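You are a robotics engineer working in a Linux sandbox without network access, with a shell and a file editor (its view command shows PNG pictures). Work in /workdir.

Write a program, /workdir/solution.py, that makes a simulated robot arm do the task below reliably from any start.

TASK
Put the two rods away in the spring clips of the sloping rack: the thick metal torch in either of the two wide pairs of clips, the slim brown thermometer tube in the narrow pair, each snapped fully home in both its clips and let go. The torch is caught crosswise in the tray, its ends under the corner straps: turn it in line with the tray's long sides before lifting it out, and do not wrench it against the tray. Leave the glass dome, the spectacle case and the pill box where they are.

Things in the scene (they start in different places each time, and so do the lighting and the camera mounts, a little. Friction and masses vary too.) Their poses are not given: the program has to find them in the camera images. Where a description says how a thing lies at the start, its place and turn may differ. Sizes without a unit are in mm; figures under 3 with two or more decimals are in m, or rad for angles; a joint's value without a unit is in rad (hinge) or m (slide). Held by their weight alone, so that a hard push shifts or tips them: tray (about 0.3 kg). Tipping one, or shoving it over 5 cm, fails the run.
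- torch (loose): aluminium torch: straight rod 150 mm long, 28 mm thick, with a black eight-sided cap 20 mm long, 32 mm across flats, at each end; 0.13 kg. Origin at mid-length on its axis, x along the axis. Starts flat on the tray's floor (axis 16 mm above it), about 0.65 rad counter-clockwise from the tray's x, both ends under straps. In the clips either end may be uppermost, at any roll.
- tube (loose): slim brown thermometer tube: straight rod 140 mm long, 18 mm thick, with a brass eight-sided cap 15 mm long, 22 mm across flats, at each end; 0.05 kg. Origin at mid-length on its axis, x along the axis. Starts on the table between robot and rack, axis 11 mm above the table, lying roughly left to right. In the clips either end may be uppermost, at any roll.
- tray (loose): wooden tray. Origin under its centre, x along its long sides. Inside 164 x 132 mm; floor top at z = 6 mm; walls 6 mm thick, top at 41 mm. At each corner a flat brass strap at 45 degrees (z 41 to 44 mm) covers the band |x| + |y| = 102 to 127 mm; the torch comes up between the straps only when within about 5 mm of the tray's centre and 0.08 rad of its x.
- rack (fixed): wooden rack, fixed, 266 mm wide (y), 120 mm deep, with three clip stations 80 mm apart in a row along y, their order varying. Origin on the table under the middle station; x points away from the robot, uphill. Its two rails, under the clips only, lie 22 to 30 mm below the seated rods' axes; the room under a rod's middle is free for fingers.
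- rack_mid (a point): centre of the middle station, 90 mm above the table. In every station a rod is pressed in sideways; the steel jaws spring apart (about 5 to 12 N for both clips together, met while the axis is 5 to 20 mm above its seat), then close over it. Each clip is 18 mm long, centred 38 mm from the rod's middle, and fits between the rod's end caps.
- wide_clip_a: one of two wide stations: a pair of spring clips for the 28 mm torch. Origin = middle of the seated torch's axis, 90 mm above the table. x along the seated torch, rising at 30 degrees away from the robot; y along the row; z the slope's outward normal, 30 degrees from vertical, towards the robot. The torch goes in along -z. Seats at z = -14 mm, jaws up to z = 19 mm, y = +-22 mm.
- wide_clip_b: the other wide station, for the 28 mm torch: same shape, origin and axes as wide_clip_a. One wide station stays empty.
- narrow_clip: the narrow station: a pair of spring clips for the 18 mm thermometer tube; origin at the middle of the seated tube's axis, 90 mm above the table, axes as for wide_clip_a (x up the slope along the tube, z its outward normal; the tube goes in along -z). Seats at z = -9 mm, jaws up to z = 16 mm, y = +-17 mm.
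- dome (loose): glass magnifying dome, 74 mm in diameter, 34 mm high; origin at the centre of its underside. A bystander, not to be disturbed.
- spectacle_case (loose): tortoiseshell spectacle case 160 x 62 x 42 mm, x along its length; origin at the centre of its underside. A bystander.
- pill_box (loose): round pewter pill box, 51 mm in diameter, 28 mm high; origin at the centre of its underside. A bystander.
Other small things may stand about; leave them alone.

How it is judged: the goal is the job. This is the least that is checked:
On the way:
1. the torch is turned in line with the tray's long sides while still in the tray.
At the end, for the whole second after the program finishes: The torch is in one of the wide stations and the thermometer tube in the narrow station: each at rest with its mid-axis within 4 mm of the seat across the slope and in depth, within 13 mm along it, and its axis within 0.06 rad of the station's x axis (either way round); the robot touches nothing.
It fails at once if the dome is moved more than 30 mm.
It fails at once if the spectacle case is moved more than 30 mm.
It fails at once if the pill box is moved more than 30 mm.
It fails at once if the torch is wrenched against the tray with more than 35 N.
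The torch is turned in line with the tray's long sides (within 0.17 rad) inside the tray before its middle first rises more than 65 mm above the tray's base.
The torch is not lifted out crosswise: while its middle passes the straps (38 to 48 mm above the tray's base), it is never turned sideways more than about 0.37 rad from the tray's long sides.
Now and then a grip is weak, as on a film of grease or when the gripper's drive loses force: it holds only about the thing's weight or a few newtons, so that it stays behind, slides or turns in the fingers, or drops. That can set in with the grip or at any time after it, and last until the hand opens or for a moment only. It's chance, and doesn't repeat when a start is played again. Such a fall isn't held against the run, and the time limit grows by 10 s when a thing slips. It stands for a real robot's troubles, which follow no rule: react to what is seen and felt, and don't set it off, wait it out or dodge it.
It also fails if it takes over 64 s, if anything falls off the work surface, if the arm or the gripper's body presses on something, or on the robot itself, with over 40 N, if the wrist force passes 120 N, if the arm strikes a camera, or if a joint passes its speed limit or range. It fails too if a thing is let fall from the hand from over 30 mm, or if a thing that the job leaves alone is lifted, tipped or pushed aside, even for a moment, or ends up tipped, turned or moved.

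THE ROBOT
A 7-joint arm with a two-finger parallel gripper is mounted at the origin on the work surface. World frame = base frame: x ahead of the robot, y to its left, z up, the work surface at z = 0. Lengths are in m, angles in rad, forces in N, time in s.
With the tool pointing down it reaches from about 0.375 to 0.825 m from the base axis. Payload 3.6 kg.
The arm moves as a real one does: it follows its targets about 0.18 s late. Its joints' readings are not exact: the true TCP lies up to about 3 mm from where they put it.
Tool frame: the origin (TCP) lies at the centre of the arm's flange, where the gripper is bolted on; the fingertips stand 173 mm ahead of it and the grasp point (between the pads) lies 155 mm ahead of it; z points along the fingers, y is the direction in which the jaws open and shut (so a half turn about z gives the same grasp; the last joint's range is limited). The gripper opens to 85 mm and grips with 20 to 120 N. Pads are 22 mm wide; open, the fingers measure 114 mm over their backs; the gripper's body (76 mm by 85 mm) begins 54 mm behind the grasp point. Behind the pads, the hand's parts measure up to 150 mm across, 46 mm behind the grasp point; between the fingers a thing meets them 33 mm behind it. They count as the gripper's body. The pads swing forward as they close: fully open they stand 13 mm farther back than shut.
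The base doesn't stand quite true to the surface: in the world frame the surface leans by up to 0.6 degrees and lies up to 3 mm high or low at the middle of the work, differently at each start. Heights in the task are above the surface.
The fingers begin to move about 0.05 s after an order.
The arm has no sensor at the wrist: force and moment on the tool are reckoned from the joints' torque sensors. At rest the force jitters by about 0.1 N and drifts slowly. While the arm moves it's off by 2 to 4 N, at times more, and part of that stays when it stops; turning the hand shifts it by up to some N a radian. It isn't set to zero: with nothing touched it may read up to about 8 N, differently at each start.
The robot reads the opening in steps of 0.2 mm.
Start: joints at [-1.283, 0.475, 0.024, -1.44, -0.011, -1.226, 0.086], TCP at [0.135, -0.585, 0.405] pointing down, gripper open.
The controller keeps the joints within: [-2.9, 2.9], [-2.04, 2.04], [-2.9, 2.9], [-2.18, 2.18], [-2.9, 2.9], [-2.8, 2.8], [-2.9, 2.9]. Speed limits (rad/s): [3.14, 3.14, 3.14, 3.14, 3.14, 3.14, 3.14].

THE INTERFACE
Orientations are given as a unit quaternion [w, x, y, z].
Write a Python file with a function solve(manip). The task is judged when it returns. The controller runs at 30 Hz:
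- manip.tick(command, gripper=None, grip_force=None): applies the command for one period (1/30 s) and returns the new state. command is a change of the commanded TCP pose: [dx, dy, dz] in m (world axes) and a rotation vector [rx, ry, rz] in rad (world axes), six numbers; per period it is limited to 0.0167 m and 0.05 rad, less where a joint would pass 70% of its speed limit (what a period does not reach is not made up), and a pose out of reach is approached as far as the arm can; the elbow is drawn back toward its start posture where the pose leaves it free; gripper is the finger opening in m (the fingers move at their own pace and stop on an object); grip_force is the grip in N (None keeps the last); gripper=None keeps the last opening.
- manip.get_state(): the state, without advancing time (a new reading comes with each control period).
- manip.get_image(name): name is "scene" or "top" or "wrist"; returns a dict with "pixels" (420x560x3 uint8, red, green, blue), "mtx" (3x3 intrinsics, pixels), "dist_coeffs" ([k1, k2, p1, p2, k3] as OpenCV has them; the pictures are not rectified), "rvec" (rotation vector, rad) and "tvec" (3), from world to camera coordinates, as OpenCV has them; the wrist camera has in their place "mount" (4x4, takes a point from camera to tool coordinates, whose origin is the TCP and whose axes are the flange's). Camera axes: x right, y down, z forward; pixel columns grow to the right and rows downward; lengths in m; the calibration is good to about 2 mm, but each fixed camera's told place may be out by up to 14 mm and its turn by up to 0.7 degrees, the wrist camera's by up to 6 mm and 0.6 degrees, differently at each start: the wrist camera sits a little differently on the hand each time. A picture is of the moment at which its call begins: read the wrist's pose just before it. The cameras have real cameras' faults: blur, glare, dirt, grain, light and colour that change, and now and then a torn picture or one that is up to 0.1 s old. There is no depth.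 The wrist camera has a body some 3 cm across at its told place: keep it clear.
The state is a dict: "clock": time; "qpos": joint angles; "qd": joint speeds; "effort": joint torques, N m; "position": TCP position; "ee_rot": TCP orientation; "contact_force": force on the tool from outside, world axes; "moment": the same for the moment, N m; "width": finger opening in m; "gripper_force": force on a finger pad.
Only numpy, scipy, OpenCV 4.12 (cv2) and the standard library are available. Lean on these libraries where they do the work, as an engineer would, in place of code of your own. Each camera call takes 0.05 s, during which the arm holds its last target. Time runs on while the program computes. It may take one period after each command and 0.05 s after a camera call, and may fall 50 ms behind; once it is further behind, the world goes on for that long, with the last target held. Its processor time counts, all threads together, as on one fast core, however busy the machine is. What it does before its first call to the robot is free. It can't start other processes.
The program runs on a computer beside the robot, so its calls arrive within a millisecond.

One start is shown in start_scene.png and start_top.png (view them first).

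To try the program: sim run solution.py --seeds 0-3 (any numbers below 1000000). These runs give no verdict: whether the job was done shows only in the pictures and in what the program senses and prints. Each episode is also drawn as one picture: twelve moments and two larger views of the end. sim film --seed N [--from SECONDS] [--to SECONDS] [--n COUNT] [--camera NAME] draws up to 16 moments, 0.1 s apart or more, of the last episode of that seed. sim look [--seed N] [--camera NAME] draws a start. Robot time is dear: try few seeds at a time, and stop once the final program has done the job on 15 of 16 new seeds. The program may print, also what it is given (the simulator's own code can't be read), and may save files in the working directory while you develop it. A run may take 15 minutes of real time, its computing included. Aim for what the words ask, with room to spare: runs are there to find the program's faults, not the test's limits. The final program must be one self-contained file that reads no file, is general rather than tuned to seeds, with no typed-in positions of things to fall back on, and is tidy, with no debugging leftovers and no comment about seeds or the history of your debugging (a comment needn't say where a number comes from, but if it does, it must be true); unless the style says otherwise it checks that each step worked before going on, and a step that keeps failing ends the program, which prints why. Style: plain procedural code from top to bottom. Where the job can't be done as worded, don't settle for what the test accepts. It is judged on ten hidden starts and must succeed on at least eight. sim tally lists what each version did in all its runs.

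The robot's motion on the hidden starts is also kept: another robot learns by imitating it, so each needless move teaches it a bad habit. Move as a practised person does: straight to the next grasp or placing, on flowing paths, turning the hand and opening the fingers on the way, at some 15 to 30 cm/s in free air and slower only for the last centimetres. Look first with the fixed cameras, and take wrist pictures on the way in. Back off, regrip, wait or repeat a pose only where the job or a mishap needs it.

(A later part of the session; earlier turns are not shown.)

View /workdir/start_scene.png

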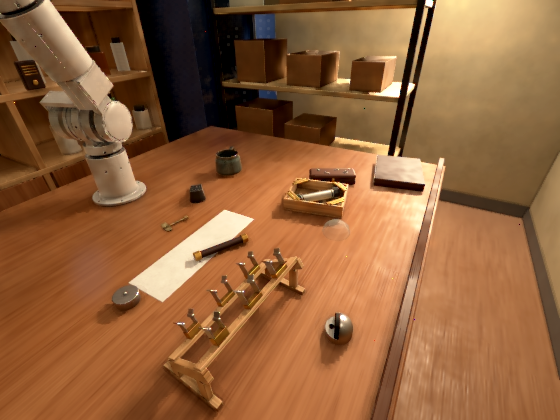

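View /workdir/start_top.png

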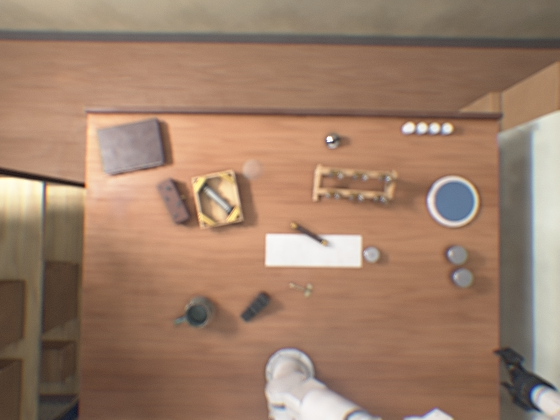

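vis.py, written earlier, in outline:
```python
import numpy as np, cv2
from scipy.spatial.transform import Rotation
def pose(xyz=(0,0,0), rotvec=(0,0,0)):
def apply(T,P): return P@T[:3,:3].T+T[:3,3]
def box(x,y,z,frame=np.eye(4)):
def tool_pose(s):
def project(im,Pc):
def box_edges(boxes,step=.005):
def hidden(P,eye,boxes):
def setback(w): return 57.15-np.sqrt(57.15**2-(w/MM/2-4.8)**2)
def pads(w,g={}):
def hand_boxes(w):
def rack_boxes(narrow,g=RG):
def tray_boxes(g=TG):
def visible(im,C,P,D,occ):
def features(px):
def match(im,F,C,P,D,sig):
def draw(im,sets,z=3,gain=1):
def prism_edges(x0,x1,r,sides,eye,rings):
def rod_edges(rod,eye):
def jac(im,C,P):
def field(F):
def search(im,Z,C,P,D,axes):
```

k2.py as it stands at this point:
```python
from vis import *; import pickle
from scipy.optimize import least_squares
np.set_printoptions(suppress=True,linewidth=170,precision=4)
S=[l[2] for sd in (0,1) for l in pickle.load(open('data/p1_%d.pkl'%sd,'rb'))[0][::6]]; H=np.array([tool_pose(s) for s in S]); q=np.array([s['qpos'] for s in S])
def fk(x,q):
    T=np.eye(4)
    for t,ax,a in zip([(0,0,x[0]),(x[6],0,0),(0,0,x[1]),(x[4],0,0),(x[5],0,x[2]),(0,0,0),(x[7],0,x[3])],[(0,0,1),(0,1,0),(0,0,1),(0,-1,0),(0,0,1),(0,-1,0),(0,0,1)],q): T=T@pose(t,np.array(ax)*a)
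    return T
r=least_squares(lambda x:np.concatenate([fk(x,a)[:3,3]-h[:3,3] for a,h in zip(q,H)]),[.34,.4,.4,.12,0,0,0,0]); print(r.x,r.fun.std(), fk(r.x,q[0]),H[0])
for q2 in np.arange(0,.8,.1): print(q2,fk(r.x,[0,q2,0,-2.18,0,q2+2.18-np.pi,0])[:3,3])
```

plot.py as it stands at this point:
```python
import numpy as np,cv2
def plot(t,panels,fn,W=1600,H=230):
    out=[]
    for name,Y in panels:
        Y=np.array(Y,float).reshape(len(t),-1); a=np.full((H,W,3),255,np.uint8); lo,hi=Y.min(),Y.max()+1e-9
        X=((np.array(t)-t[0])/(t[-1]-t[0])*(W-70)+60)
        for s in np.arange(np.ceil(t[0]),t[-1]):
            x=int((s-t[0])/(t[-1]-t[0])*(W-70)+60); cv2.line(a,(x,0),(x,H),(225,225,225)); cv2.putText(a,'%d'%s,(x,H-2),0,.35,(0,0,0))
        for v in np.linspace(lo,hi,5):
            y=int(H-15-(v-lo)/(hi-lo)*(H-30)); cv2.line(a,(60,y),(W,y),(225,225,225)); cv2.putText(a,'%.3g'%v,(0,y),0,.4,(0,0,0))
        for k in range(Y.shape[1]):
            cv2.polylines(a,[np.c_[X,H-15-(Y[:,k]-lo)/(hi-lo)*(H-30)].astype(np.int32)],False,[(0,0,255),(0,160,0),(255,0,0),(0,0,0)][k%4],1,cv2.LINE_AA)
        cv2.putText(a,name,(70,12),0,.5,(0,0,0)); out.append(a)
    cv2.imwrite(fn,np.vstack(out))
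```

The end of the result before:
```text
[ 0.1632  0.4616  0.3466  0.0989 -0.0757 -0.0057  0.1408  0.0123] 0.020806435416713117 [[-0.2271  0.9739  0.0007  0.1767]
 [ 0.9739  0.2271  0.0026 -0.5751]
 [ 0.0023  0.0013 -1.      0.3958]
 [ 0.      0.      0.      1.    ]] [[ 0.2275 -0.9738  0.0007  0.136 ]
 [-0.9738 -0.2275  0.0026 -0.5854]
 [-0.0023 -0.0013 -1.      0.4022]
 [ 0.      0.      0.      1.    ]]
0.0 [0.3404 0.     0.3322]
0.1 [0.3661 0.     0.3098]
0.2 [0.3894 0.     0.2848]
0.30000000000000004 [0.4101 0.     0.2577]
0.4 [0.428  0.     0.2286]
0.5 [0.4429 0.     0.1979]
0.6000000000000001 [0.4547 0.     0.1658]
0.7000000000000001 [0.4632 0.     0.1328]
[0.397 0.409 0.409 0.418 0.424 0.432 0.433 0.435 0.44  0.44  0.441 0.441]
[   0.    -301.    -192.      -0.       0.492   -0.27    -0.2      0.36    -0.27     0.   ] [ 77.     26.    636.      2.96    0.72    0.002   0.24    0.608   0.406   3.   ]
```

```bash
cd /workdir; cat > k2.py <<'E'
from vis import *; import pickle,itertools
from scipy.optimize import least_squares
np.set_printoptions(suppress=True,linewidth=170,precision=4)
S=[l[2] for sd in (0,1) for l in pickle.load(open('data/p1_%d.pkl'%sd,'rb'))[0][::12]]; H=np.array([tool_pose(s) for s in S]); q=np.array([s['qpos'] for s in S])
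def fk(x,q,sg):
    T=np.eye(4)
    for t,ax,a in zip([(0,0,x[0]),(x[6],0,0),(0,0,x[1]),(x[4],0,0),(x[5],0,x[2]),(0,0,0),(x[7],0,x[3])],[(0,0,1),(0,1,0),(0,0,1),(0,-1,0),(0,0,1),(0,-1,0),(0,0,1)],q*sg): T=T@pose(t,np.array(ax)*a)
    return T
best=[]
for a,b,c in itertools.product((1,-1),repeat=3):
    sg=np.array([1,1,a,1,b,1,c]); r=least_squares(lambda x:np.concatenate([fk(x,a,sg)[:3,3]-h[:3,3] for a,h in zip(q,H)]),[.34,.4,.4,.12,0,0,0,0]); print(sg,r.x,r.fun.std()); best.append((r.fun.std(),r.x,sg))
_,x,sg=min(best,key=lambda b:b[0])
for q2 in np.arange(0,.9,.1): print(q2,fk(x,np.array([0,q2,0,-2.18,0,q2+2.18-np.pi,0]),sg)[:3,3])
E
python3 k2.py
```

```text
[1 1 1 1 1 1 1] [ 0.1631  0.461   0.3462  0.0988 -0.0757 -0.0061  0.1413  0.0124] 0.020774892262672085
[ 1  1  1  1  1  1 -1] [ 0.1631  0.461   0.3462  0.0988 -0.0757 -0.0061  0.1413  0.0124] 0.020774892262672085
[ 1  1  1  1 -1  1  1] [ 0.1222  0.4632  0.3257  0.0784 -0.0939 -0.0076  0.1952  0.0327] 0.02141140301492204
[ 1  1  1  1 -1  1 -1] [ 0.1222  0.4632  0.3257  0.0784 -0.0939 -0.0076  0.1952  0.0327] 0.02141140301492204
[ 1  1 -1  1  1  1  1] [-0.0496  0.4449  0.218   0.014  -0.2914  0.0098  0.5057  0.058 ] 0.032672734057614394
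[ 1  1 -1  1  1  1 -1] [-0.0496  0.4449  0.218   0.014  -0.2914  0.0098  0.5057  0.058 ] 0.032672734057614394
[ 1  1 -1  1 -1  1  1] [ 0.0604  0.451   0.2431  0.0759 -0.2576  0.0383  0.4969  0.094 ] 0.03070077847589621
[ 1  1 -1  1 -1  1 -1] [ 0.0604  0.451   0.2431  0.0759 -0.2576  0.0383  0.4969  0.094 ] 0.03070077847589621
0.0 [0.3407 0.     0.3322]
0.1 [0.3664 0.     0.3097]
0.2 [0.3897 0.     0.2848]
0.30000000000000004 [0.4104 0.     0.2577]
0.4 [0.4283 0.     0.2286]
0.5 [0.4432 0.     0.1979]
0.6000000000000001 [0.455  0.     0.1659]
0.7000000000000001 [0.4635 0.     0.1328]
0.8 [0.4686 0.     0.0991]
```

```bash
cd /workdir; cat > k2.py <<'E'
from vis import *; import pickle,itertools
from scipy.optimize import least_squares
np.set_printoptions(suppress=True,linewidth=170,precision=3)
S=[l[2] for sd in (0,1) for l in pickle.load(open('data/p1_%d.pkl'%sd,'rb'))[0][::12]]; H=np.array([tool_pose(s) for s in S]); q=np.array([s['qpos'] for s in S])
def fk(x,q):
    T=np.eye(4)
    for t,ax,a in zip([(0,0,x[0]),(x[6],x[8],0),(0,0,x[1]),(x[4],x[9],0),(x[5],0,x[2]),(0,x[10],0),(x[7],x[11],x[3])],[(0,0,1),(0,1,0),(0,0,1),(0,-1,0),(0,0,1),(0,-1,0),(0,0,1)],q): T=T@pose(t,np.array(ax)*a)
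    return T
r=least_squares(lambda x:np.concatenate([fk(x,a)[:3,3]-h[:3,3] for a,h in zip(q,H)]),[.34,.4,.4,.12]+[0]*8); print(r.x,r.fun.std())
for q2 in np.arange(0,.9,.1): p=fk(r.x,np.array([0,q2,0,-2.18,0,q2+2.18-np.pi,0]))[:3,3]; print(q2,p,np.hypot(*p[:2]))
E
python3 k2.py
```

```text
[ 0.248  0.489  0.396  0.143 -0.     0.     0.     0.     0.071 -0.061 -0.017 -0.039] 7.78476195586604e-17
0.0 [ 0.325 -0.046  0.367] 0.32792834156852335
0.1 [ 0.349 -0.046  0.333] 0.3522510686913742
0.2 [ 0.37  -0.046  0.297] 0.3731389218921878
0.30000000000000004 [ 0.388 -0.046  0.259] 0.3903696454412288
0.4 [ 0.401 -0.046  0.22 ] 0.40376199686883996
0.5 [ 0.411 -0.046  0.179] 0.4131761484883053
0.6000000000000001 [ 0.416 -0.046  0.138] 0.418514266976287
0.7000000000000001 [ 0.417 -0.046  0.096] 0.41972102729267413
0.8 [ 0.414 -0.046  0.054] 0.41678393644230033
```

```bash
cd /workdir; cat > solution.py <<'E'
"""Put the thermometer tube and the torch away in the spring clips of the sloping rack.

The top camera tells roughly where things are. On the way in, edge models of the things are
fitted to wrist pictures, the wrist camera having first been calibrated on the open fingers.

Poses are 4x4 matrices. The "hand" frame has its origin at the grasp point, x towards the wrist
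camera, y across the jaws and z back along the fingers, so that it is upright when the fingers
point down. Shapes are written in mm; everything else is in m, rad, N and s.
"""
import itertools

import cv2
import numpy as np
from numpy.linalg import inv, norm
from scipy.spatial.transform import Rotation

cv2.setNumThreads(1)

MM = 0.001
TICK = 1 / 30
LAG = 0.18                  # the arm follows its targets this much later
FAST, CREEP, TURN_RATE = 0.28, 0.04, 1.2
ATTEMPTS = 5                # per rod
SEEN = 0.36                 # least share of a model's edges that a fit must find
TIP_GAP = 0.003             # kept between the fingertips and what a rod lies on
LEAST_REACH = 0.425         # shoulder to wrist, with the elbow nearly at its limit


class Failure(Exception):
    """A step cannot be done or keeps failing."""


# ---------------------------------------------------------------------------- poses

def pose(xyz=(0, 0, 0), rotvec=(0, 0, 0)):
    T = np.eye(4)
    T[:3, :3] = cv2.Rodrigues(np.array(rotvec, float))[0]
    T[:3, 3] = xyz
    return T


def up(height):
    return pose((0, 0, height))


def apply(T, points):
    return points @ T[:3, :3].T + T[:3, 3]


def rotvec(T):
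    return Rotation.from_matrix(T[:3, :3]).as_rotvec()


def difference(A, B):
    """The shift and turn, in world axes, that take pose B to pose A."""
    return np.r_[A[:3, 3] - B[:3, 3], rotvec(A @ inv(B))]


def moved(T, change):
    """Pose T shifted, and turned about its own origin, in world axes."""
    result = pose(rotvec=change[3:]) @ T
    result[:3, 3] = T[:3, 3] + change[:3]
    return result


def heading(T):
    return np.arctan2(T[1, 0], T[0, 0])


HALF_TURN = pose(rotvec=(0, 0, np.pi))
TOOL_TO_HAND = pose((0, 0, 0.155), (np.pi, 0, 0))
SLOPE = pose(rotvec=(0, -np.pi / 6, 0))
CORNERS = np.array(list(itertools.product((-1., 1.), repeat=3)))


# ---------------------------------------------------------------------------- shapes

def box(x, y, z, frame=np.eye(4)):
    """A box from its extents in mm, as the matrix that maps the cube [-1, 1]^3 onto it."""
    low, high = np.sort([x, y, z], axis=1).T * MM
    return frame @ pose((low + high) / 2) @ np.diag([*(high - low) / 2, 1])


def bar(x, start, end, thickness, frame=np.eye(4)):
    """A box whose length runs between two (y, z) points."""
    dy, dz = np.subtract(end, start)
    along = frame @ pose((0, start[0] * MM, start[1] * MM), (np.arctan2(dz, dy), 0, 0))
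    return box(x, (0, np.hypot(dy, dz)), (-thickness / 2, thickness / 2), along)


def line(start, end, spacing, contrast=(0, 0, 0)):
    """Edge samples: rows of point, tangent and the colour step expected across it (0: any)."""
    length = norm(end - start)
    count = max(1, round(length / spacing))
    points = start + np.outer((np.arange(count) + 0.5) / count, end - start)
    return np.c_[points, np.tile([*(end - start) / length, *contrast], (count, 1))]


def box_edges(boxes, spacing=0.006):
    pairs = [(a, b) for a, b in itertools.combinations(range(8), 2) if a ^ b in (1, 2, 4)]
    corners = [apply(B, CORNERS) for B in boxes]
    return np.vstack([line(c[a], c[b], spacing) for c in corners for a, b in pairs
                      if norm(c[a] - c[b]) > 0.004])


def station_frame(k):
    """Station k (-1, 0, 1 from right to left) seen from the rack's pose: level, at rack_mid."""
    return SLOPE @ pose((0, 0.08 * k, 0))


def clip_boxes(k, narrow):
    """The two seats of a station, then the stems and flared lips of its jaws."""
    r, waist, top = (9, 6.5, 14.5) if narrow else (14, 9.8, 17)
    frames = [station_frame(k) @ pose((x, 0, 0)) for x in (-0.038, 0.038)]
    boxes = [box((-7, 7), (-r - 3, r + 3), (-22, -r), F) for F in frames]
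    for F, s in itertools.product(frames, (-1, 1)):
        boxes += [box((-7, 7), (s * (r + 1.3), s * (r + 2.3)), (-r, waist), F),
                  bar((-7, 7), (s * (r - 2.7), waist), (s * (r + 7.4), top), 0.8, F)]
    return boxes


def tray_boxes():
    """The floor, the four walls, then the straps, each made of two strips."""
    boxes = [box((-88, 88), (-72, 72), (0, 6))]
    for s in (-1, 1):
        boxes += [box((-88, 88), (s * 66, s * 72), (0, 41)), box((s * 82, s * 88), (-72, 72), (0, 41))]
    for s, t in itertools.product((-1, 1), repeat=2):
        corner = pose((s * 0.008, -t * 0.008, 0), (0, 0, np.arctan2(t, s)))
        boxes += [box((72, 81), (-38.3, 38.3), (41, 44), corner),
                  box((81, 90), (-29.2, 29.2), (41, 44), corner)]
    return boxes


def rod_boxes(rod):
    """The body, then the two caps."""
    r, cap, half = (rod[key] / MM for key in ("radius", "cap", "half"))
    return [box((-55, 55), (-r, r), (-r, r))] + [
        box((s * 55, s * half), (-cap, cap), (-cap, cap)) for s in (-1, 1)]


def tip_height(opening):
    """Where the fingertips are on the hand's z axis: they swing back as the fingers open."""
    return 0.039 - np.sqrt(0.057 ** 2 - (opening / 2 - 0.0048) ** 2)


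def hand_boxes(opening):
    """The gripper's body, the camera, and each finger's pad, back, knuckle and outer link."""
    h, tip = opening / MM / 2, tip_height(opening) / MM
    boxes = [box((-38, 38), (-43, 43), (70, 155)), box((52, 88), (-22, 16), (108, 150))]
    for s in (-1, 1):
        boxes += [box((-11, 11), (s * h, s * (h + 7.5)), (tip, tip + 38)),
                  box((-11, 11), (s * h, s * (h + 14)), (tip + 8, tip + 38)),
                  box((-14, 14), (s * h, s * (h + 27)), (tip + 38, tip + 52)),
                  bar((-19.5, 19.5), (s * (h + 7.5), tip + 44), (s * 13, 83), 12),
                  bar((-11, 11), (s * (h + 25), tip + 48), (s * 61, tip + 100), 13)]
    return boxes


def prism_edges(x0, x1, radius, sides, eye, outline, rings):
    """Edge samples of a prism along x as seen from `eye`: its two outlines, with the colour step
    `outline` going outwards, and the near half of each ring (x, colour step going along x)."""
    angles = np.arange(sides + 1) * 2 * np.pi / sides
    facing = np.sin(angles) * eye[1] + np.cos(angles) * eye[2] > radius
    half = np.pi / sides
    ring = np.c_[0 * angles, np.sin(angles - half), np.cos(angles - half)] * radius / np.cos(half)
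    samples = []
    for k in np.flatnonzero(facing[1:] != facing[:-1]) + 1:
        edges = line(ring[k] + (x0, 0, 0), ring[k] + (x1, 0, 0), 0.003, outline)
        samples.append(np.c_[edges, np.tile(ring[k], (len(edges), 1))])
    k = np.repeat(np.flatnonzero(facing[:-1]), 32 // sides)
    facet = ring[k + 1] - ring[k]
    along = (np.arange(len(k)) % (32 // sides) + 0.5) / (32 // sides)
    for x, contrast in rings:
        samples.append(np.c_[ring[k] + along[:, None] * facet + (x, 0, 0),
                             facet / norm(ring[1] - ring[0]), np.tile([*contrast, 1, 0, 0], (len(k), 1))])
    samples = np.vstack(samples + [np.zeros((0, 12))])
    backwards = (np.cross(samples[:, 3:6], samples[:, :3] - eye) * samples[:, 9:]).sum(axis=1) < 0
    samples[backwards, 3:6] *= -1
    return samples[:, :9]


def rod_edges(rod, eye):
    joint, rim = np.array(rod["body_to_cap"]), np.array(rod["cap_to_outside"])
    rings, caps = [], []
    for s in (-1, 1):
        cap_rings = [(s * rod["half"], s * rim)]
        (rings if s * eye[0] < 0.055 else cap_rings).append((s * 0.055, s * joint))
        rings += [(s * x, s * sign * joint) for x, sign in rod["bands"]]
        caps.append(prism_edges(s * 0.055, s * rod["half"], rod["cap"], 8, eye, rim, cap_rings))
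    return np.vstack([prism_edges(-0.055, 0.055, rod["radius"], 32, eye, rod["body_to_outside"], rings),
                      *caps])


def finger_edges():
    """The dark outline of the fully open fingers, in the hand frame."""
    samples = []
    for start, end in [((8, 42.7, -4.5), (-8, 42.7, -4.5)), ((-11, 42.7, 0), (-11, 42.7, 13)),
                       ((11, 44.1, 25), (11, 44.1, -1)), ((19.5, 27.5, 58.3), (19.5, 22, 65.1))]:
        start, end = np.array([start, end]) * MM
        spacing = norm(end - start) / 12
        samples += [line(start, end, spacing, (1, 0.5, 0.5)),
                    line(end * (1, -1, 1), start * (1, -1, 1), spacing, (1, 0.5, 0.5))]
    return np.vstack(samples)


# Colour steps are in (lightness, redness, yellowness); the tints of the top view are in
# (lightness, yellowness), against the table.
WOOD, SEAT, BRASS, STEEL = (0.3, 0.06), (0.05, 0.15), (0.2, 0.25), (-0.15, -0.15)
BLACK, ALUMINIUM = (-0.5, -0.1), (0.4, -0.15)
TUBE = dict(name="tube", half=0.070, radius=0.009, cap=0.011, grip=40, bands=[],
            tints=[BLACK, (0.05, 0.3), (0.05, 0.3)],
            body_to_outside=(1, 0.3, 0.5), body_to_cap=(0.5, 0, 1), cap_to_outside=(0, 0, -1))
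TORCH = dict(name="torch", half=0.075, radius=0.014, cap=0.016, grip=60,
             bands=[(0.047, 1), (0.050, -1)], tints=[ALUMINIUM, BLACK, BLACK],
             body_to_outside=(0, 0, 0), body_to_cap=(-1, 0, 0), cap_to_outside=(1, 0, 0.5))
TORCH_IN_TRAY = pose((0, 0, 0.022), (0, 0, 0.65))
STATIONS = (-1, 0, 1)
FRAME_BOXES = [B for s in (-1, 1) for B in (
    box((s * 29.5, s * 46.5), (-130.4, 130.4), (-30, -22), SLOPE),
    box((-46, 49), (s * 124, s * 134), (-49.5, -30), SLOPE),
    box((-50, 70), (s * 122, s * 134), (-90, -81)))]
CLIP_EDGES = {(k, narrow): box_edges(clip_boxes(k, narrow))
              for k in STATIONS for narrow in (False, True)}
RACK_BOXES = {narrow: FRAME_BOXES + [B for k in STATIONS for B in clip_boxes(k, k == narrow)]
              for narrow in (*STATIONS, None)}
RACK_EDGES = {narrow: box_edges(boxes) for narrow, boxes in RACK_BOXES.items()}
TRAY_BOXES = tray_boxes()
TRAY_EDGES = box_edges(TRAY_BOXES)
FINGER_EDGES = finger_edges()

arm = {}        # the robot, its last reading and the path it is following
scene = {}      # poses of the things by name, and what else is known about them


# ---------------------------------------------------------------------------- moving the arm

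def read(state):
    tool = np.eye(4)
    tool[:3, :3] = Rotation.from_quat(np.roll(state["ee_rot"], -1)).as_matrix()
    tool[:3, 3] = state["position"]
    arm.update(hand=tool @ TOOL_TO_HAND, width=state["width"], clock=state["clock"])
    arm["forces"] = arm["forces"][-3:] + [state["contact_force"]]


def force():
    return np.mean(arm["forces"], axis=0)


def connect(manip):
    arm.update(manip=manip, forces=[], path=[], bias=np.zeros(6), opening=None, grip=None,
               held=None, touching=False)
    read(manip.get_state())
    arm.update(recent=[arm["hand"]] * 7, sent=arm["hand"] @ inv(TOOL_TO_HAND),
               targets=[(arm["clock"], arm["hand"])])


def step():
    """One control period. A running mean rounds the path's starts, stops and corners, and a slow
    correction takes out what friction leaves between the arm and its targets."""
    arm["recent"] = arm["recent"][1:] + [arm["path"].pop(0) if arm["path"] else arm["recent"][-1]]
    mean = np.mean(arm["recent"], axis=0)
    target = pose(mean[:3, 3], rotvec(mean))
    arm["targets"] = arm["targets"][-11:] + [(arm["clock"] + TICK, target)]
    if not arm["touching"]:
        weights = np.exp(-((arm["clock"] - LAG - np.array([t for t, _ in arm["targets"]])) / 0.05) ** 2) + 1e-9
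        due = np.average([T for _, T in arm["targets"]], axis=0, weights=weights)
        arm["bias"] = np.clip(arm["bias"] + 0.1 * difference(due, arm["hand"]), -0.03, 0.03)
    command = difference(moved(target, arm["bias"]) @ inv(TOOL_TO_HAND), arm["sent"])
    command /= max(1, norm(command[:3]) / 0.0165, norm(command[3:]) / 0.0495)
    arm["sent"] = moved(arm["sent"], command)
    read(arm["manip"].tick(command, gripper=arm["opening"], grip_force=arm["grip"]))


def wait(seconds, until=lambda: False):
    """Carry on along the path for a while; tells whether the condition came true."""
    for _ in range(round(seconds / TICK)):
        if until():
            return True
        step()
    return until()


def path_end():
    return (arm["recent"] + arm["path"])[-1]


def distance_to(goal):
    return norm(goal[:3, 3] - arm["hand"][:3, 3])


def follow(until):
    """Carry on until the condition comes true, or else until shortly after the path's end."""
    return wait(len(arm["path"]) * TICK + 0.7, until)


def arrived():
    error = difference(path_end(), arm["hand"])
    return not arm["path"] and norm(error[:3]) < 0.001 and norm(error[3:]) < 0.012


def halt():
    arm["path"] = []
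    arm["recent"] = [arm["hand"]] * len(arm["recent"])


def reach(hand):
    """Distance from the arm's shoulder to its wrist."""
    return norm(apply(hand, np.array([0, 0, 0.298])) - (0, 0, 0.248))


def curve(start, goal, leave=(0, 0, 0), arrive=(0, 0, 0)):
    """Poses along a Bezier curve with the given handles. The turn is made between the handles,
    and poses too near the base for the elbow are pushed outwards."""
    u = np.linspace(0, 1, 17)[:, None]
    a, b = start[:3, 3], goal[:3, 3]
    points = (1 - u) ** 3 * a + 3 * u * (1 - u) ** 2 * (a + leave) + 3 * u ** 2 * (1 - u) * (b + arrive) + u ** 3 * b
    along = np.r_[0, np.cumsum(norm(np.diff(points, axis=0), axis=1) + 1e-9)]
    turned = np.interp(along / along[-1], (0.12 * any(leave), 1 - 0.12 * any(arrive)), (0, 1))
    turn = difference(goal, start)[3:]
    poses = [moved(start, np.r_[p - a, share * turn]) for p, share in zip(points, turned)]
    for T in poses[1:-1]:
        T[:2, 3] *= 1 + 1.2 * max(0, LEAST_REACH - reach(T)) / norm(T[:2, 3])
    return poses


def queue(poses, speed, end_speed):
    """Add poses to the path, one per period, slowing down towards the last."""
    changes = np.array([difference(B, A) for A, B in zip(poses, poses[1:])])
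    lengths = norm(changes[:, :3], axis=1)
    left = np.cumsum(lengths[::-1])[::-1] - lengths / 2
    times = np.r_[0, np.cumsum(np.maximum(lengths / np.minimum(speed, end_speed + 3 * left),
                                          norm(changes[:, 3:], axis=1) / TURN_RATE) + 1e-9)]
    ticks = np.linspace(0, times[-1], int(times[-1] / TICK) + 2)[1:]
    for place in np.interp(ticks, times, np.arange(len(poses))):
        k = min(int(place), len(changes) - 1)
        arm["path"].append(moved(poses[k], (place - k) * changes[k]))


def go_straight(goal, speed, end_speed=FAST):
    start = path_end()
    queue([moved(start, u * difference(goal, start)) for u in np.linspace(0, 1, 7)], speed, end_speed)


def obstacles(without):
    """Points on everything that the hand, or the rod in it, must keep clear of."""
    points = [apply(scene["rack"], RACK_EDGES[scene["narrow"]][::2, :3]),
              apply(scene["tray"], TRAY_EDGES[::2, :3]), scene["bystanders"]]
    points += [apply(scene[rod["name"]], rod_edges(rod, np.array([0, 0, 1]))[::3, :3])
               for rod in (TUBE, TORCH) if rod is not without]
    return np.vstack(points)


def clearance(hands, boxes, points):
    """The least distance, up to 20 mm, from the points to the hand-frame boxes at any of the poses."""
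    boxes = np.array(boxes)
    half = norm(boxes[:, :3, :3], axis=1)[:, None]
    to_box = inv(boxes)
    least = 0.02
    for hand in hands:
        near = apply(inv(hand), points)
        near = near[(np.abs(near) < (0.12, 0.1, 0.17)).all(axis=1)]
        local = near @ to_box[:, :3, :3].transpose(0, 2, 1) + to_box[:, None, :3, 3]
        least = norm(np.maximum(np.abs(local) - 1, 0) * half, axis=2).min(initial=least)
    return least


def go_round(goal, rod, arrive, leave=(0, 0, 0)):
    """Queue the flattest curve to the goal that clears the scene, on an errand with `rod`."""
    start, points = path_end(), obstacles(without=rod)
    boxes = hand_boxes(max(arm["width"], arm["opening"] or 0))
    if arm["held"] is not None:
        boxes += [arm["held"] @ B for B in rod_boxes(rod)]
    wanted = min(0.012, clearance([start, goal], boxes, points) - 0.001)
    best = (-1, None)
    for rise in (0, 0.03, 0.06, 0.1, 0.15):
        poses = curve(start, goal, np.add(leave, (0, 0, rise)), np.add(arrive, (0, 0, rise / 2)))
        best = max(best, (clearance(poses[1:-1], boxes, points), poses), key=lambda b: b[0])
        if best[0] >= wanted:
            break
    queue(best[1], FAST, 0.07)


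def set_fingers(opening, grip=None):
    """Open or close the fingers and wait until they have stopped."""
    arm.update(opening=opening, grip=grip)
    wait(0.13)
    for _ in range(25):
        before = arm["width"]
        step()
        if abs(arm["width"] - before) < 0.0003:
            break


def holding(rod):
    return 2 * rod["radius"] - 0.003 < arm["width"] < 2 * rod["cap"] + 0.004


# ---------------------------------------------------------------------------- fitting edge models

def snap(name="wrist"):
    """Take a picture, with its pose, its colour channels and its field of edge directions."""
    hand, width = arm["hand"], arm["width"]
    shot = dict(arm["manip"].get_image(name), hand=hand, blockers=[])
    if name == "wrist":
        shot["view"] = inv(hand @ scene["mount_error"] @ inv(TOOL_TO_HAND) @ shot["mount"])
        shot["blockers"] = [hand @ B @ np.diag([1.15, 1.15, 1.1, 1]) for B in hand_boxes(width)[2:]]
    else:
        shot["view"] = pose(shot["tvec"], shot["rvec"])
    smooth = cv2.GaussianBlur(cv2.medianBlur(shot["pixels"], 3), (0, 0), 0.8).astype(np.float32)
    colours = cv2.transform(smooth, np.float32([[1 / 3, 1 / 3, 1 / 3], [2, -2, 0], [0.6, 0.6, -1.2]]))
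    shot["colours"] = colours / (cv2.blur(colours[..., 0], (25, 25)) + 25)[..., None]
    small = cv2.pyrDown(shot["colours"])
    gradient = cv2.Sobel(small, -1, 1, 0, scale=1 / 8) + 1j * cv2.Sobel(small, -1, 0, 1, scale=1 / 8)
    doubled = (gradient * gradient) @ np.ones(3, np.float32)
    doubled /= np.abs(doubled) + 0.04 ** 2
    shot["directions"] = np.dstack([doubled.real, doubled.imag])
    return shot


def project(shot, T, points):
    """Pixels of points given in the frame T (written out: cv2.projectPoints is too slow here)."""
    seen = apply(shot["view"] @ T, points)
    x, y = np.moveaxis(seen[..., :2] / np.maximum(seen[..., 2:], 0.01), -1, 0).clip(-1.5, 1.5)
    k1, k2, p1, p2, k3 = shot["dist_coeffs"]
    r = x * x + y * y
    radial = 1 + r * (k1 + r * (k2 + r * k3))
    bent = np.stack([x * radial + 2 * p1 * x * y + p2 * (r + 2 * x * x),
                     y * radial + 2 * p2 * x * y + p1 * (r + 2 * y * y)], axis=-1)
    return bent * np.diag(shot["mtx"])[:2] + shot["mtx"][:2, 2]


def linearise(shot, T, edges):
    """The samples' pixels, their normals in the picture, and d(pixel) / d(shift and turn of T)."""
    points = edges[:, :3]
    pixels, *nudged = project(shot, T, points + np.eye(4, 3, -1)[:, None] * 1e-5)
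    by_shift = (np.stack(nudged, axis=-1) - pixels[..., None]) * 1e5
    tangents = (by_shift @ edges[:, 3:6, None])[..., 0]
    normals = tangents[:, ::-1] * (1, -1) / (norm(tangents, axis=1, keepdims=True) + 1e-9)
    return pixels, normals, np.dstack([by_shift, np.cross(points[:, None], by_shift)])


def visible(shot, T, edges, blockers):
    """The samples that lie in the picture and behind none of the blockers (world boxes)."""
    pixels = project(shot, T, edges[:, :3])
    edges = edges[((pixels > 6) & (pixels < np.array(shot["pixels"].shape[1::-1]) - 7)).all(axis=1)]
    if not blockers or not len(edges):
        return edges
    rays = inv(shot["view"] @ T)[:3, 3] - edges[:, :3]
    rays /= norm(rays, axis=1, keepdims=True)
    to_box = (inv(blockers) @ T)[:, :3].transpose(1, 0, 2).astype(np.float32)
    origins = to_box @ np.c_[edges[:, :3] + 0.0005 * rays, np.ones(len(rays))].T.astype(np.float32)
    slopes = to_box[..., :3] @ rays.T.astype(np.float32) + 1e-9
    middle, half = -origins / slopes, 1 / np.abs(slopes)
    return edges[~((middle - half).max(axis=0).clip(0) < (middle + half).min(axis=0)).any(axis=0)]


def match(shot, edges, pixels, normals, spread):
    """For each sample, how far along its normal the picture's edge is, and how sure that is."""
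    offsets = np.arange(-int(2 * spread) - 3, int(2 * spread) + 4)
    across = pixels[:, None] + offsets[:, None] * normals[:, None]
    profiles = sum(cv2.remap(shot["colours"], np.float32(across + along * normals[:, None, ::-1] * (1, -1)),
                             None, cv2.INTER_LINEAR, borderMode=cv2.BORDER_REPLICATE)
                   for along in (-1.5, 0, 1.5)) / 3
    steps = profiles[:, 2:] - profiles[:, :-2]
    strength = np.where(edges[:, 6:].any(axis=1, keepdims=True),
                        (steps @ edges[:, 6:, None])[..., 0].clip(0), norm(steps, axis=2))
    before, peak, after = strength[:, :-2], strength[:, 1:-1], strength[:, 2:]
    offsets = offsets[2:-2] + (0.5 * (before - after) / (before - 2 * peak + after - 1e-9)).clip(-0.5, 0.5)
    weights = (peak >= np.maximum(before, after)) * peak ** 2 / (peak ** 2 + 0.08 ** 2)
    weights *= np.exp(-0.5 * (offsets / spread) ** 2)
    best = np.arange(len(edges)), weights.argmax(axis=1)
    return offsets[best], weights[best]


def search(shot, T, edges, span):
    """The pose on a grid within +-span of T where most edges run the way the model says."""
    counts = (np.array(span) / (0.0025, 0.0025, 0.005, 0.07, 0.07, 0.035) + 0.01).astype(int)
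    axes = [np.linspace(-s, s, 2 * n + 1) if n else [0] for s, n in zip(span, counts)]
    grid = np.stack(np.meshgrid(*axes), axis=-1).reshape(-1, 6).astype(np.float32)
    pixels, normals, slopes = linearise(shot, T, edges[::len(edges) // 150 + 1])
    places = (grid @ np.float32(slopes).reshape(-1, 6).T).reshape(len(grid), -1, 2) + np.float32(pixels)
    found = cv2.remap(shot["directions"], places / 2, None, cv2.INTER_LINEAR)
    nx, ny = np.float32(normals.T)
    scores = (found[..., 0] * (nx * nx - ny * ny) + found[..., 1] * (2 * nx * ny)).clip(0).mean(axis=1)
    best = grid[(scores - 0.02 * ((grid / span) ** 2).sum(axis=1)).argmax()]
    return T @ pose(best[:3], best[3:])


def fit(shot, edges_from, blockers_at, guess, span):
    """Fit a model that lies within +-span (shift and turn, in its own axes) of the guess.
    Returns its pose and the share of its visible edges that were found."""
    def in_view(T):
        return visible(shot, T, edges_from(inv(shot["view"] @ T)[:3, 3]), blockers_at(T))

    edges = in_view(guess)
    if len(edges) < 25:
        return guess, 0
    start = search(shot, guess, edges, span)
    step()
    edges = in_view(start)
    if len(edges) < 25:
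        return guess, 0
    T, change, stiffness = start, np.zeros(6), np.diag(1 / np.square(span))
    for spread in (4, 3, 2, 1.5, 1.5):
        pixels, normals, slopes = linearise(shot, T, edges)
        offsets, sureness = match(shot, edges, pixels, normals, spread)
        A, update = (normals[:, None] @ slopes)[:, 0], np.zeros(6)
        for _ in range(3):
            weighted = A.T * (0.2 * sureness / (1 + ((offsets - A @ update) / (0.6 * spread)) ** 2))
            update = np.linalg.solve(weighted @ A + stiffness, weighted @ offsets - stiffness @ change)
        change += update
        T = start @ pose(change[:3], change[3:])
    step()
    return T, sureness.mean()


def placed(T, boxes):
    return list(T @ np.array(boxes))


def solids(shot, without):
    """World boxes of the fingers and of all things but one, for working out what is hidden."""
    things = {"rack": RACK_BOXES[scene["narrow"]], "tray": TRAY_BOXES,
              "tube": rod_boxes(TUBE), "torch": rod_boxes(TORCH)}
    return shot["blockers"] + [B for name, boxes in things.items() if name != without
                               for B in placed(scene[name], boxes)]


def fit_rod(shot, rod, guess, span):
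    others = solids(shot, rod["name"])
    return fit(shot, lambda eye: rod_edges(rod, eye), lambda T: others, guess, span)


def update(shot, name, error):
    """Refit the rack or the tray, now known to within `error`; tells whether it was seen."""
    boxes, edges = ((TRAY_BOXES, TRAY_EDGES) if name == "tray" else
                    (RACK_BOXES[scene["narrow"]], RACK_EDGES[scene["narrow"]]))
    others = solids(shot, name)
    T, score = fit(shot, lambda eye: edges, lambda T: others + placed(T, boxes), scene[name],
                   (error, error, 0.0045, 0.006, 0.006, min(3.5 * error, 0.08)))
    if score > SEEN:
        scene[name] = T
    return score > SEEN


def vote_on_stations(shot, rack):
    """Add this picture's evidence on which station is the narrow one."""
    others = solids(shot, "rack")
    for k, narrow in CLIP_EDGES:
        edges = visible(shot, rack, CLIP_EDGES[k, narrow], others + placed(rack, RACK_BOXES[k if narrow else None]))
        if len(edges) > 10:
            sureness = match(shot, edges, *linearise(shot, rack, edges)[:2], 1.2)[1]
            scene["votes"][k] += (1 if narrow else -1) * sureness.sum() / (len(edges) + 20)
    scene["narrow"] = max(STATIONS, key=scene["votes"].get)


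def calibrate_wrist():
    """Find how the wrist camera sits on the hand from where it sees the open fingers."""
    fits = []
    for _ in range(6):
        shot = snap()
        T, score = fit(shot, lambda eye: FINGER_EDGES, lambda T: [], shot["hand"],
                       (0.008, 0.008, 0.0075, 0.002, 0.002, 0.006))
        if score > 0.6:
            scene["mount_error"] = inv(T) @ shot["hand"]
            return
        fits.append((score, inv(T) @ shot["hand"]))
        wait(0.15)
    score, scene["mount_error"] = max(fits, key=lambda f: f[0])
    if score < SEEN:
        raise Failure("the wrist camera does not show the fingers")


# ---------------------------------------------------------------------------- the view from above

CELL = 0.004
PLAN = np.dstack(np.meshgrid(np.arange(0.2, 0.92, CELL), np.arange(-0.55, 0.55, CELL), [0]))
TINT_WEIGHTS = np.float32([1, 3])


def plan_view(shot, height):
    """The picture laid onto a level plane, as tints against the local background."""
    pixels = np.float32(project(shot, up(height), PLAN))
    rgb = cv2.remap(cv2.GaussianBlur(shot["pixels"], (0, 0), 0.7), pixels, None, cv2.INTER_LINEAR) + 10.0
    light = rgb.mean(axis=2)
    tints = np.dstack([np.log(light) - 2.5, (rgb[..., 1] - rgb[..., 2]) / light + 0.25]) * TINT_WEIGHTS * 80
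    background = [cv2.medianBlur(np.uint8(tints[..., k].clip(0, 255)), 15) for k in (0, 1)]
    return np.float32(np.tanh((tints.clip(0, 255) - np.dstack(background)) / 20))


def template(boxes, tints):
    """Tinted boxes drawn from above, later ones on top, as they show in a plan view."""
    outlines = [apply(B, CORNERS)[:, :2] / CELL for B in boxes]
    n = int(norm(outlines, axis=2).max()) + 4
    fine = np.zeros((8 * n + 4, 8 * n + 4, 2), np.float32)
    for outline, tint in zip(outlines, tints):
        cv2.fillConvexPoly(fine, cv2.convexHull(np.int32((4 * (outline + n) + 1.5) * 16)), tint, shift=4)
    coarse = cv2.resize(fine, (2 * n + 1, 2 * n + 1), interpolation=cv2.INTER_AREA) * TINT_WEIGHTS
    return cv2.GaussianBlur(coarse, (0, 0), 1) - cv2.GaussianBlur(coarse, (0, 0), 4)


TEMPLATES = {
    "rack": template(RACK_BOXES[None], [WOOD] * 6 + ([SEAT] * 2 + [STEEL] * 8) * 3),
    "tray": template(TRAY_BOXES[:1] + placed(TORCH_IN_TRAY, rod_boxes(TORCH)) + TRAY_BOXES[1:],
                     [(0, 0.06)] + TORCH["tints"] + [WOOD] * 4 + [BRASS] * 8),
    "tube": template(rod_boxes(TUBE), TUBE["tints"]),
    "torch": template(rod_boxes(TORCH), TORCH["tints"])}


def spot(view, name, height, angles, allowed=True):
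    """The level pose at which a thing's template fits the plan view best, and its score."""
    size = len(TEMPLATES[name])
    channels, scores = cv2.split(view), []
    for angle in angles:
        turn = cv2.getRotationMatrix2D((size // 2, size // 2), -np.degrees(angle), 1)
        kernel = cv2.warpAffine(TEMPLATES[name], turn, (size, size))
        scores.append(allowed * sum(cv2.filter2D(channels[k], -1, kernel[..., k], borderType=cv2.BORDER_CONSTANT)
                                    for k in (0, 1)) / np.abs(kernel).sum())
    k, row, column = np.unravel_index(np.argmax(scores), np.shape(scores))
    return pose(PLAN[row, column] + (0, 0, height), (0, 0, angles[k])), scores[k][row, column]


def outside(T, half_x, half_y):
    """Mask of the plan view's cells that lie outside a rectangle round the pose."""
    return (np.abs(apply(inv(T), PLAN + (0, 0, T[2, 3]))[..., :2]) > (half_x, half_y)).any(axis=2)


def survey():
    """Find the rack, the tray with the torch and the tube with the fixed cameras."""
    for _ in range(3):
        shot = snap("top")
        view = plan_view(shot, 0.011)
        tray, tray_score = spot(plan_view(shot, 0.035), "tray", 0, np.arange(-1.57, 1.57, 0.1))
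        rack, rack_score = spot(plan_view(shot, 0.06), "rack", 0.09, np.arange(-0.6, 0.61, 0.06))
        tube, tube_score = spot(view, "tube", 0.011, np.arange(0, np.pi, 0.11), outside(tray, 0.1, 0.085))
        if min(tray_score, rack_score, tube_score) > 0.1:
            scene.update(rack=rack, tray=tray, tube=tube, torch=tray @ TORCH_IN_TRAY, first_view=view,
                         narrow=None, votes=dict.fromkeys(STATIONS, 0.0), bystanders=np.zeros((0, 3)),
                         error=dict.fromkeys(("rack", "tray", "tube", "torch"), 0.035),
                         mount_error=np.eye(4))
            return
    raise Failure("the top camera does not show the rack, the tray and the tube")


# ---------------------------------------------------------------------------- picking a rod up

def station(rod):
    """Where the rod belongs: the torch takes the wide station nearest the tray."""
    if rod is TUBE:
        return scene["rack"] @ station_frame(scene["narrow"] or 0)
    wide = [scene["rack"] @ station_frame(k) for k in STATIONS if k != scene["narrow"]]
    return min(wide, key=lambda T: norm(T[:3, 3] - scene["tray"][:3, 3]))


def upright(T):
    """A rod's pose rolled about its axis until its y axis is level."""
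    return T @ pose(rotvec=(-np.arctan2(T[2, 1], T[2, 2]), 0, 0))


def in_tray(T):
    return (np.abs((inv(scene["tray"]) @ T)[:3, 3]) < (0.06, 0.05, 0.034)).all()


def fits_clips(rod, held):
    """Whether a rod held like this can be pressed home: the fingers must pass between the
    clips, and the arm must not have to fold too tightly."""
    seats = [station(rod)] if rod is TORCH else [scene["rack"] @ station_frame(k) for k in STATIONS]
    offset = inv(held)[0, 3] + 0.01 * held[2, 0]
    return (abs(offset) < 0.0145 and abs(held[2, 0]) < 0.45 and
            all(reach(seat @ up(h) @ inv(held)) > LEAST_REACH + 0.008 for seat in seats for h in (0, 0.06)))


def grasp_options(rod, opening):
    """Grasps, the plainest first: (cost, hand in the rod's frame, rod in the hand's frame)."""
    options = []
    for offset, pitch, roll in itertools.product((0, -0.006, 0.006, -0.012, 0.012, -0.024, 0.024, -0.036, 0.036, -0.044, 0.044),
                                                 (0.1, 0.2, 0.3, 0.4, 0, -0.2, -0.4), (0, -0.1, 0.1, -0.2, 0.2)):
        lean = pose(rotvec=(roll, 0, 0)) @ pose(rotvec=(0, pitch, 0))
        corner = 0.011 * abs(lean[2, 0]) + (opening / 2 + 0.0075) * abs(lean[2, 1])
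        depth = min(0.011, (rod["cap"] - TIP_GAP - corner) / lean[2, 2])
        if depth > 0.0015:
            back = up(-tip_height(opening) - depth)
            options.append((30 * abs(offset) + abs(pitch - 0.1) + 3 * abs(roll), pose((offset, 0, 0)) @ lean @ back,
                            inv(pose((offset, 0, 0), (0, pitch, 0)) @ back)))
    return sorted(options, key=lambda option: option[0])


for _rod in (TUBE, TORCH):
    _rod["grasps"] = [(opening, *option[1:]) for opening in (2 * _rod["radius"] + 0.016, 2 * _rod["radius"] + 0.008)
                      for option in grasp_options(_rod, opening)]


def choose_grasp(rod):
    """Choose which way round and how to take the rod: (opening, hand in the rod's frame).
    Only if no grasp will do for the clips is one taken that merely gets the rod out."""
    ends = sorted([scene[rod["name"]], scene[rod["name"]] @ HALF_TURN],
                  key=lambda T: abs(heading(T) - heading(path_end())) + abs(heading(T) - heading(scene["rack"])))
    ends = [T for T in ends if abs(heading(T) - np.arctan2(T[1, 3], T[0, 3])) < 2.6]
    points = obstacles(without=rod)
    points = points[norm(points[:, :2] - ends[0][:2, 3], axis=1) < 0.14]
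    shapes = {opening: hand_boxes(opening) for opening in {grasp[0] for grasp in rod["grasps"]}}
    for final, margin in ((True, 0.008), (True, 0.003), (False, 0.003)):
        for opening, grasp, held in rod["grasps"]:
            for T in ends:
                if (reach(T @ grasp) > LEAST_REACH and
                        all(clearance([T @ grasp @ up(h)], shapes[opening], points) > margin for h in (0, 0.02, 0.05))
                        and (not final or fits_clips(rod, held))):
                    scene[rod["name"]] = T
                    return opening, grasp
    raise Failure(f"the {rod['name']} lies where the hand cannot get at it")


def look_at_rod(rod, error):
    """Refit a lying rod, and the tray or rack beside it; tells whether the rod was seen."""
    shot, name = snap(), rod["name"]
    if in_tray(scene[name]):
        before = scene["tray"]
        if not update(shot, "tray", error):
            return False
        scene[name], error = scene["tray"] @ inv(before) @ scene[name], min(error, 0.008)
    T, score = fit_rod(shot, rod, scene[name], (error, error, 0.0045, 0.001, 0.006, 0.11 if error > 0.006 else 0.04))
    if score < SEEN:
        return False
    if scene["error"][name] > 0.03:
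        shift = np.r_[T[:2, 3] - scene[name][:2, 3], 0, 0, 0, 0]
        for other in scene["error"]:
            scene[other], scene["error"][other] = moved(scene[other], shift), 0.02
        scene["bystanders"] += shift[:3]
    scene[name], scene["error"][name] = upright(T), 0.006
    return True


def look_until_seen(look):
    """Take a look, and up to two more at rest if that one was spoilt."""
    for _ in range(3):
        if look():
            return True
        follow(arrived)
    return False


def pick_up(rod):
    """Go to the rod, looking on the way in, and grip it; tells whether it is in the hand."""
    name = rod["name"]
    opening, grasp = choose_grasp(rod)
    goal = scene[name] @ grasp
    go_round(goal @ up(0.1), rod, 0.05 * goal[:3, 2], min(0.04, distance_to(goal) / 4) * path_end()[:3, 2])
    if rod is TUBE and arm["opening"] is None:
        wait(0.3)
        calibrate_wrist()
    arm["opening"] = opening + 0.025
    follow(lambda: distance_to(goal) < 0.175 and norm(difference(goal, arm["hand"])[3:]) < 0.45)
    if not look_until_seen(lambda: look_at_rod(rod, scene["error"][name])):
        return False

    arm["path"] = []
    opening, grasp = choose_grasp(rod)
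    goal = scene[name] @ grasp
    arm["opening"] = opening
    go_round(goal @ up(0.035), rod, 0.03 * goal[:3, 2])
    follow(lambda: distance_to(goal) < 0.085 and norm(difference(goal, arm["hand"])[3:]) < 0.15)
    if not look_until_seen(lambda: look_at_rod(rod, 0.006)):
        return False

    arm["path"] = []
    goal = scene[name] @ grasp
    go_straight(goal @ up(0.025), 0.12)
    go_straight(goal, 0.12, CREEP)
    rest = force()
    follow(lambda: arrived() or norm(force() - rest) > 14)
    if norm(force() - rest) > 14:
        halt()
        go_straight(arm["hand"] @ up(0.001), CREEP)
        if distance_to(goal) > 0.005:
            print(f"the hand met something on its way to the {name}")
            return False
    set_fingers(0, rod["grip"])
    if not holding(rod):
        return False
    lying = inv(arm["hand"]) @ scene[name]
    arm["held"] = pose(lying[:3, 3] * (1, 0, 1), (0, -np.arcsin(lying[2, 0]), 0))
    return True


def look_in_hand(shot, rod):
    """Refit the rod between the pads, where it can only slide or pitch; tells whether it was seen."""
    for span in ((0.005, 0.001, 0.0045, 0.001, 0.04, 0.01), (0.02, 0.001, 0.02, 0.001, 0.35, 0.01)):
        T, score = fit(shot, lambda eye: rod_edges(rod, eye), lambda T: shot["blockers"],
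                       shot["hand"] @ arm["held"], span)
        if score > SEEN + 0.1:
            break
    scene[rod["name"]] = T if score > SEEN else shot["hand"] @ arm["held"]
    if score > SEEN:
        arm["held"] = inv(shot["hand"]) @ T
    return score > SEEN


def free_from_tray(rod):
    """Turn the torch in line with the tray, just clear of its floor, make sure of that by eye,
    and lift it out between the straps. Tells whether it is still in the hand."""
    for _ in range(4):
        lying = inv(scene["tray"]) @ path_end() @ arm["held"]
        height = lying[2, 3] + (0 if arm["touching"] else 0.0015)
        aligned = pose((0, 0, height), (0, 0, np.pi * round(heading(lying) / np.pi)))
        goal = scene["tray"] @ aligned @ inv(arm["held"])
        rest = force()
        go_straight(goal, CREEP)
        follow(lambda: arrived() or norm(force() - rest) > 18)
        if norm(force() - rest) > 18:
            print("the torch jams in the tray")
            halt()
            return False
        if not holding(rod):
            return False
        shot = snap()
        if look_in_hand(shot, rod) and update(shot, "tray", 0.006):
            lying = inv(scene["tray"]) @ scene[rod["name"]]
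            if norm(lying[:2, 3]) < 0.003 and abs(lying[1, 0]) < 0.04:
                go_straight(moved(path_end(), np.r_[0, 0, 0.045, 0, 0, 0]), 0.14)
                return True
    raise Failure("the torch cannot be brought in line with the tray")


# ---------------------------------------------------------------------------- putting a rod away

def look_at_rack(rod):
    """Refit the rod in the hand and the rack; tells whether both were seen."""
    shot = snap()
    if not (look_in_hand(shot, rod) and update(shot, "rack", scene["error"]["rack"])):
        return False
    scene["error"]["rack"] = 0.006
    if rod is TUBE:
        vote_on_stations(shot, scene["rack"])
    return True


def press_home(rod):
    """Carry the rod to its station, looking on the way in, and press it into the clips."""
    def goal(height):
        return station(rod) @ up(height) @ inv(arm["held"])

    def near(distance, angle):
        return not holding(rod) or (distance_to(goal(0)) < distance and
                                    norm(difference(goal(0), arm["hand"])[3:]) < angle)

    normal = station(rod)[:3, 2]
    go_round(goal(0.08), rod, 0.04 * normal, (0, 0, 0.07))
    follow(lambda: near(0.15, 0.5))
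    if not (holding(rod) and look_until_seen(lambda: look_at_rack(rod))):
        return False
    arm["path"] = []
    go_round(goal(0.04), rod, 0.03 * normal)
    follow(lambda: near(0.07, 0.1))
    if not (holding(rod) and look_until_seen(lambda: look_at_rack(rod))):
        return False
    arm["path"] = []
    go_straight(goal(0.032), 0.1)
    go_straight(goal(-0.002), CREEP)
    rest = force()
    follow(lambda: arrived() or norm(force() - rest) > 30)
    halt()
    return True


def let_go(rod):
    """Open the fingers a little and start backing away along them."""
    scene[rod["name"]] = arm["hand"] @ arm["held"]
    set_fingers(2 * rod["radius"] + 0.016)
    arm["held"] = None
    go_straight(path_end() @ up(0.05), 0.2)


def put_away(rod):
    if not pick_up(rod):
        raise Failure("pick")
    if in_tray(scene[rod["name"]]) and not free_from_tray(rod):
        raise Failure("tray")
    if not press_home(rod):
        raise Failure("press")
    let_go(rod)
    follow(lambda: distance_to(path_end()) < 0.03)
    T, score = fit_rod(snap(), rod, scene[rod["name"]], (0.01, 0.005, 0.02, 0.001, 0.14, 0.03))
    print(np.round(difference(inv(station(rod)) @ T, np.eye(4)), 4), score)


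def solve(manip):
    connect(manip)
    try:
        survey()
        for rod in (TUBE, TORCH):
            put_away(rod)
        follow(arrived)
    except Failure as why:
        print("Stopped:", why)
E
cat > dev.py <<'E'
# development harness: runs solution.py with logging of states, pictures and fits
import pickle,os,time,types,traceback,numpy as np
S=types.ModuleType('S'); exec(compile(open('/workdir/solution.py').read(),'solution.py','exec'),S.__dict__)
EMU=eval(open('/workdir/emu.txt').read()) if os.path.exists('/workdir/emu.txt') else None
def solve(manip):
    log=[];fits=[];ims=[];ev=[]; s0=manip.get_state(); emu={}
    class M:
        def get_state(s): return manip.get_state()
        def get_image(s,n):
            im=manip.get_image(n); ims.append((n,S.arm['clock'],im)); return im
        def tick(s,c,gripper=None,grip_force=None):
            if EMU: gripper=EMU(S,emu,gripper,ev)
            st=manip.tick(c,gripper=gripper,grip_force=grip_force); log.append((st,S.arm['targets'][-1][1],S.arm['bias'].copy())); return st
    f0=S.fit
    def fit(shot,ef,bl,guess,span):
        t=S.arm['clock']; T,sc=f0(shot,ef,bl,guess,span); import sys
        fr=sys._getframe(1); who=fr.f_code.co_name+':'+str(fr.f_locals.get('name') or fr.f_locals.get('rod',{}).get('name',''))
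        fits.append(dict(who=who,t=t,im=len(ims)-1,view=shot['view'],hand=shot['hand'],blockers=shot['blockers'],T=T,sc=sc,guess=guess,span=span,ef=ef,bl=bl,scene=dict(S.scene,first_view=None,votes=dict(S.scene['votes'])))); return T,sc
    S.fit=fit
    for n in 'pick_up free_from_tray press_home let_go find_again set_down put_away check_seated'.split():
        if hasattr(S,n):
            def w(*a,f=getattr(S,n),n=n):
                ev.append((S.arm['clock'],n,a[0]['name'])); r=f(*a); ev.append((S.arm['clock'],n+' ->',r)); return r
            setattr(S,n,w)
    try: S.solve(M())
    except Exception: traceback.print_exc(); print(traceback.format_exc())
    for f in fits:
        sh=dict(ims[f['im']][2],view=f['view']); f['E']=f.pop('ef')(np.linalg.inv(f['view']@f['T'])[:3,3]); f['bl']=f['bl'](f['T'])
    tag='%d'%(abs(s0['contact_force'][0])*1e4); print('log',tag,'clock %.1f'%S.arm['clock'],'votes',{k:round(float(v),2) for k,v in S.scene.get('votes',{}).items()})
    pickle.dump(dict(log=log,fits=fits,ims=ims,ev=ev,scene=S.scene),open('/workdir/data/r_%s.pkl'%tag,'wb'))
E
cat > show.py <<'E'
import pickle,sys,cv2,numpy as np, solution as S
from plot import plot
np.set_printoptions(suppress=True,linewidth=190,precision=1)
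d=pickle.load(open('data/r_%s.pkl'%sys.argv[1],'rb')); tiles={}
L=[(e[0],'   EV %s %s'%e[1:]) for e in d['ev']]
for f in d['fits']:
    im=d['ims'][f['im']][2]; sh=dict(im,view=f['view']); dl=np.linalg.inv(f['guess'])@f['T']
    L.append((f['t'],'%-22s im%d sc %.2f  delta %s %s  at %s'%(f['who'],f['im'],f['sc'],dl[:3,3]*1e3,S.rotvec(dl)*1e3,f['T'][:3,3]*1e3)))
    a=tiles.setdefault(f['im'],np.clip(im['pixels'][:,:,::-1]*max(1,110/im['pixels'].mean()),0,255).astype(np.uint8).copy()); cv2.putText(a,'%d t=%.1f'%(f['im'],d['ims'][f['im']][1]),(3,16),0,.55,(0,255,0),2)
    E=S.visible(sh,f['T'],f['E'],f['bl'])
    for u in S.project(sh,f['T'],E[:,:3]): cv2.circle(a,tuple((u*16).astype(int).tolist()),12,(0,0,255) if f['sc']>S.SEEN else (255,0,0),-1,cv2.LINE_AA,4)
for t,s in sorted(L,key=lambda l:l[0]): print('%.2f'%t,s)
t=list(tiles.values())
if len(sys.argv)>2: t=[tiles[int(k)] for k in sys.argv[2].split(',')]
n=3 if len(t)<10 else 4
while len(t)%n: t.append(t[0]*0)
if t: cv2.imwrite('a.png',np.vstack([np.hstack(t[i:i+n]) for i in range(0,len(t),n)]))
st=[l[0] for l in d['log']]; T=np.array([s['clock'] for s in st]); H=[]
for s in st: S.arm['forces']=[]; S.read(s); H.append(S.arm['hand'])
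p=np.array(H)[:,:3,3]; r=np.array([l[1][:3,3] for l in d['log']]); rd=np.stack([np.interp(T-.18,T,r[:,k]) for k in range(3)],1)
v=np.linalg.norm(np.diff(p,axis=0),axis=1)/np.diff(T); w=[np.linalg.norm(S.difference(b,a)[3:]) for a,b in zip(H,H[1:])]/np.diff(T)
plot(T,[('z',p[:,2]),('speed, turn/5, dt',np.c_[np.r_[0,v],np.r_[0,w]/5,np.r_[0,np.diff(T)].clip(0,.3)]),('err',np.clip((p-rd)*1e3,-8,8)),('bias',[l[2][:3]*1e3 for l in d['log']]),('F',[s['contact_force'] for s in st]),('width mm, grip',[(s['width']*1e3,s['gripper_force']) for s in st])],'b.png',H=190)
E
sim run dev.py --seeds 1
```

```text
seed 1: ran (19.7 s, 0.17 s of it while the program computed)
  peaks (forces smoothed over 0.04 s; joint_speed as a share of its limit): {'wrist_N': 25.81, 'joint_speed': 0.28}
  printed:
    [-0.0115  0.0004 -0.0088  0.      0.0104 -0.0036] 0.5285244475807548
    [-0.0095 -0.0003 -0.0022  0.0002 -0.0141 -0.0024] 0.49100226909799627
    log 4646 clock 18.4 votes {-1: 0.13, 0: -0.36, 1: -0.37}
seed 1 drawn, picture: /workdir/pics/film_21_1.png
1 run
```

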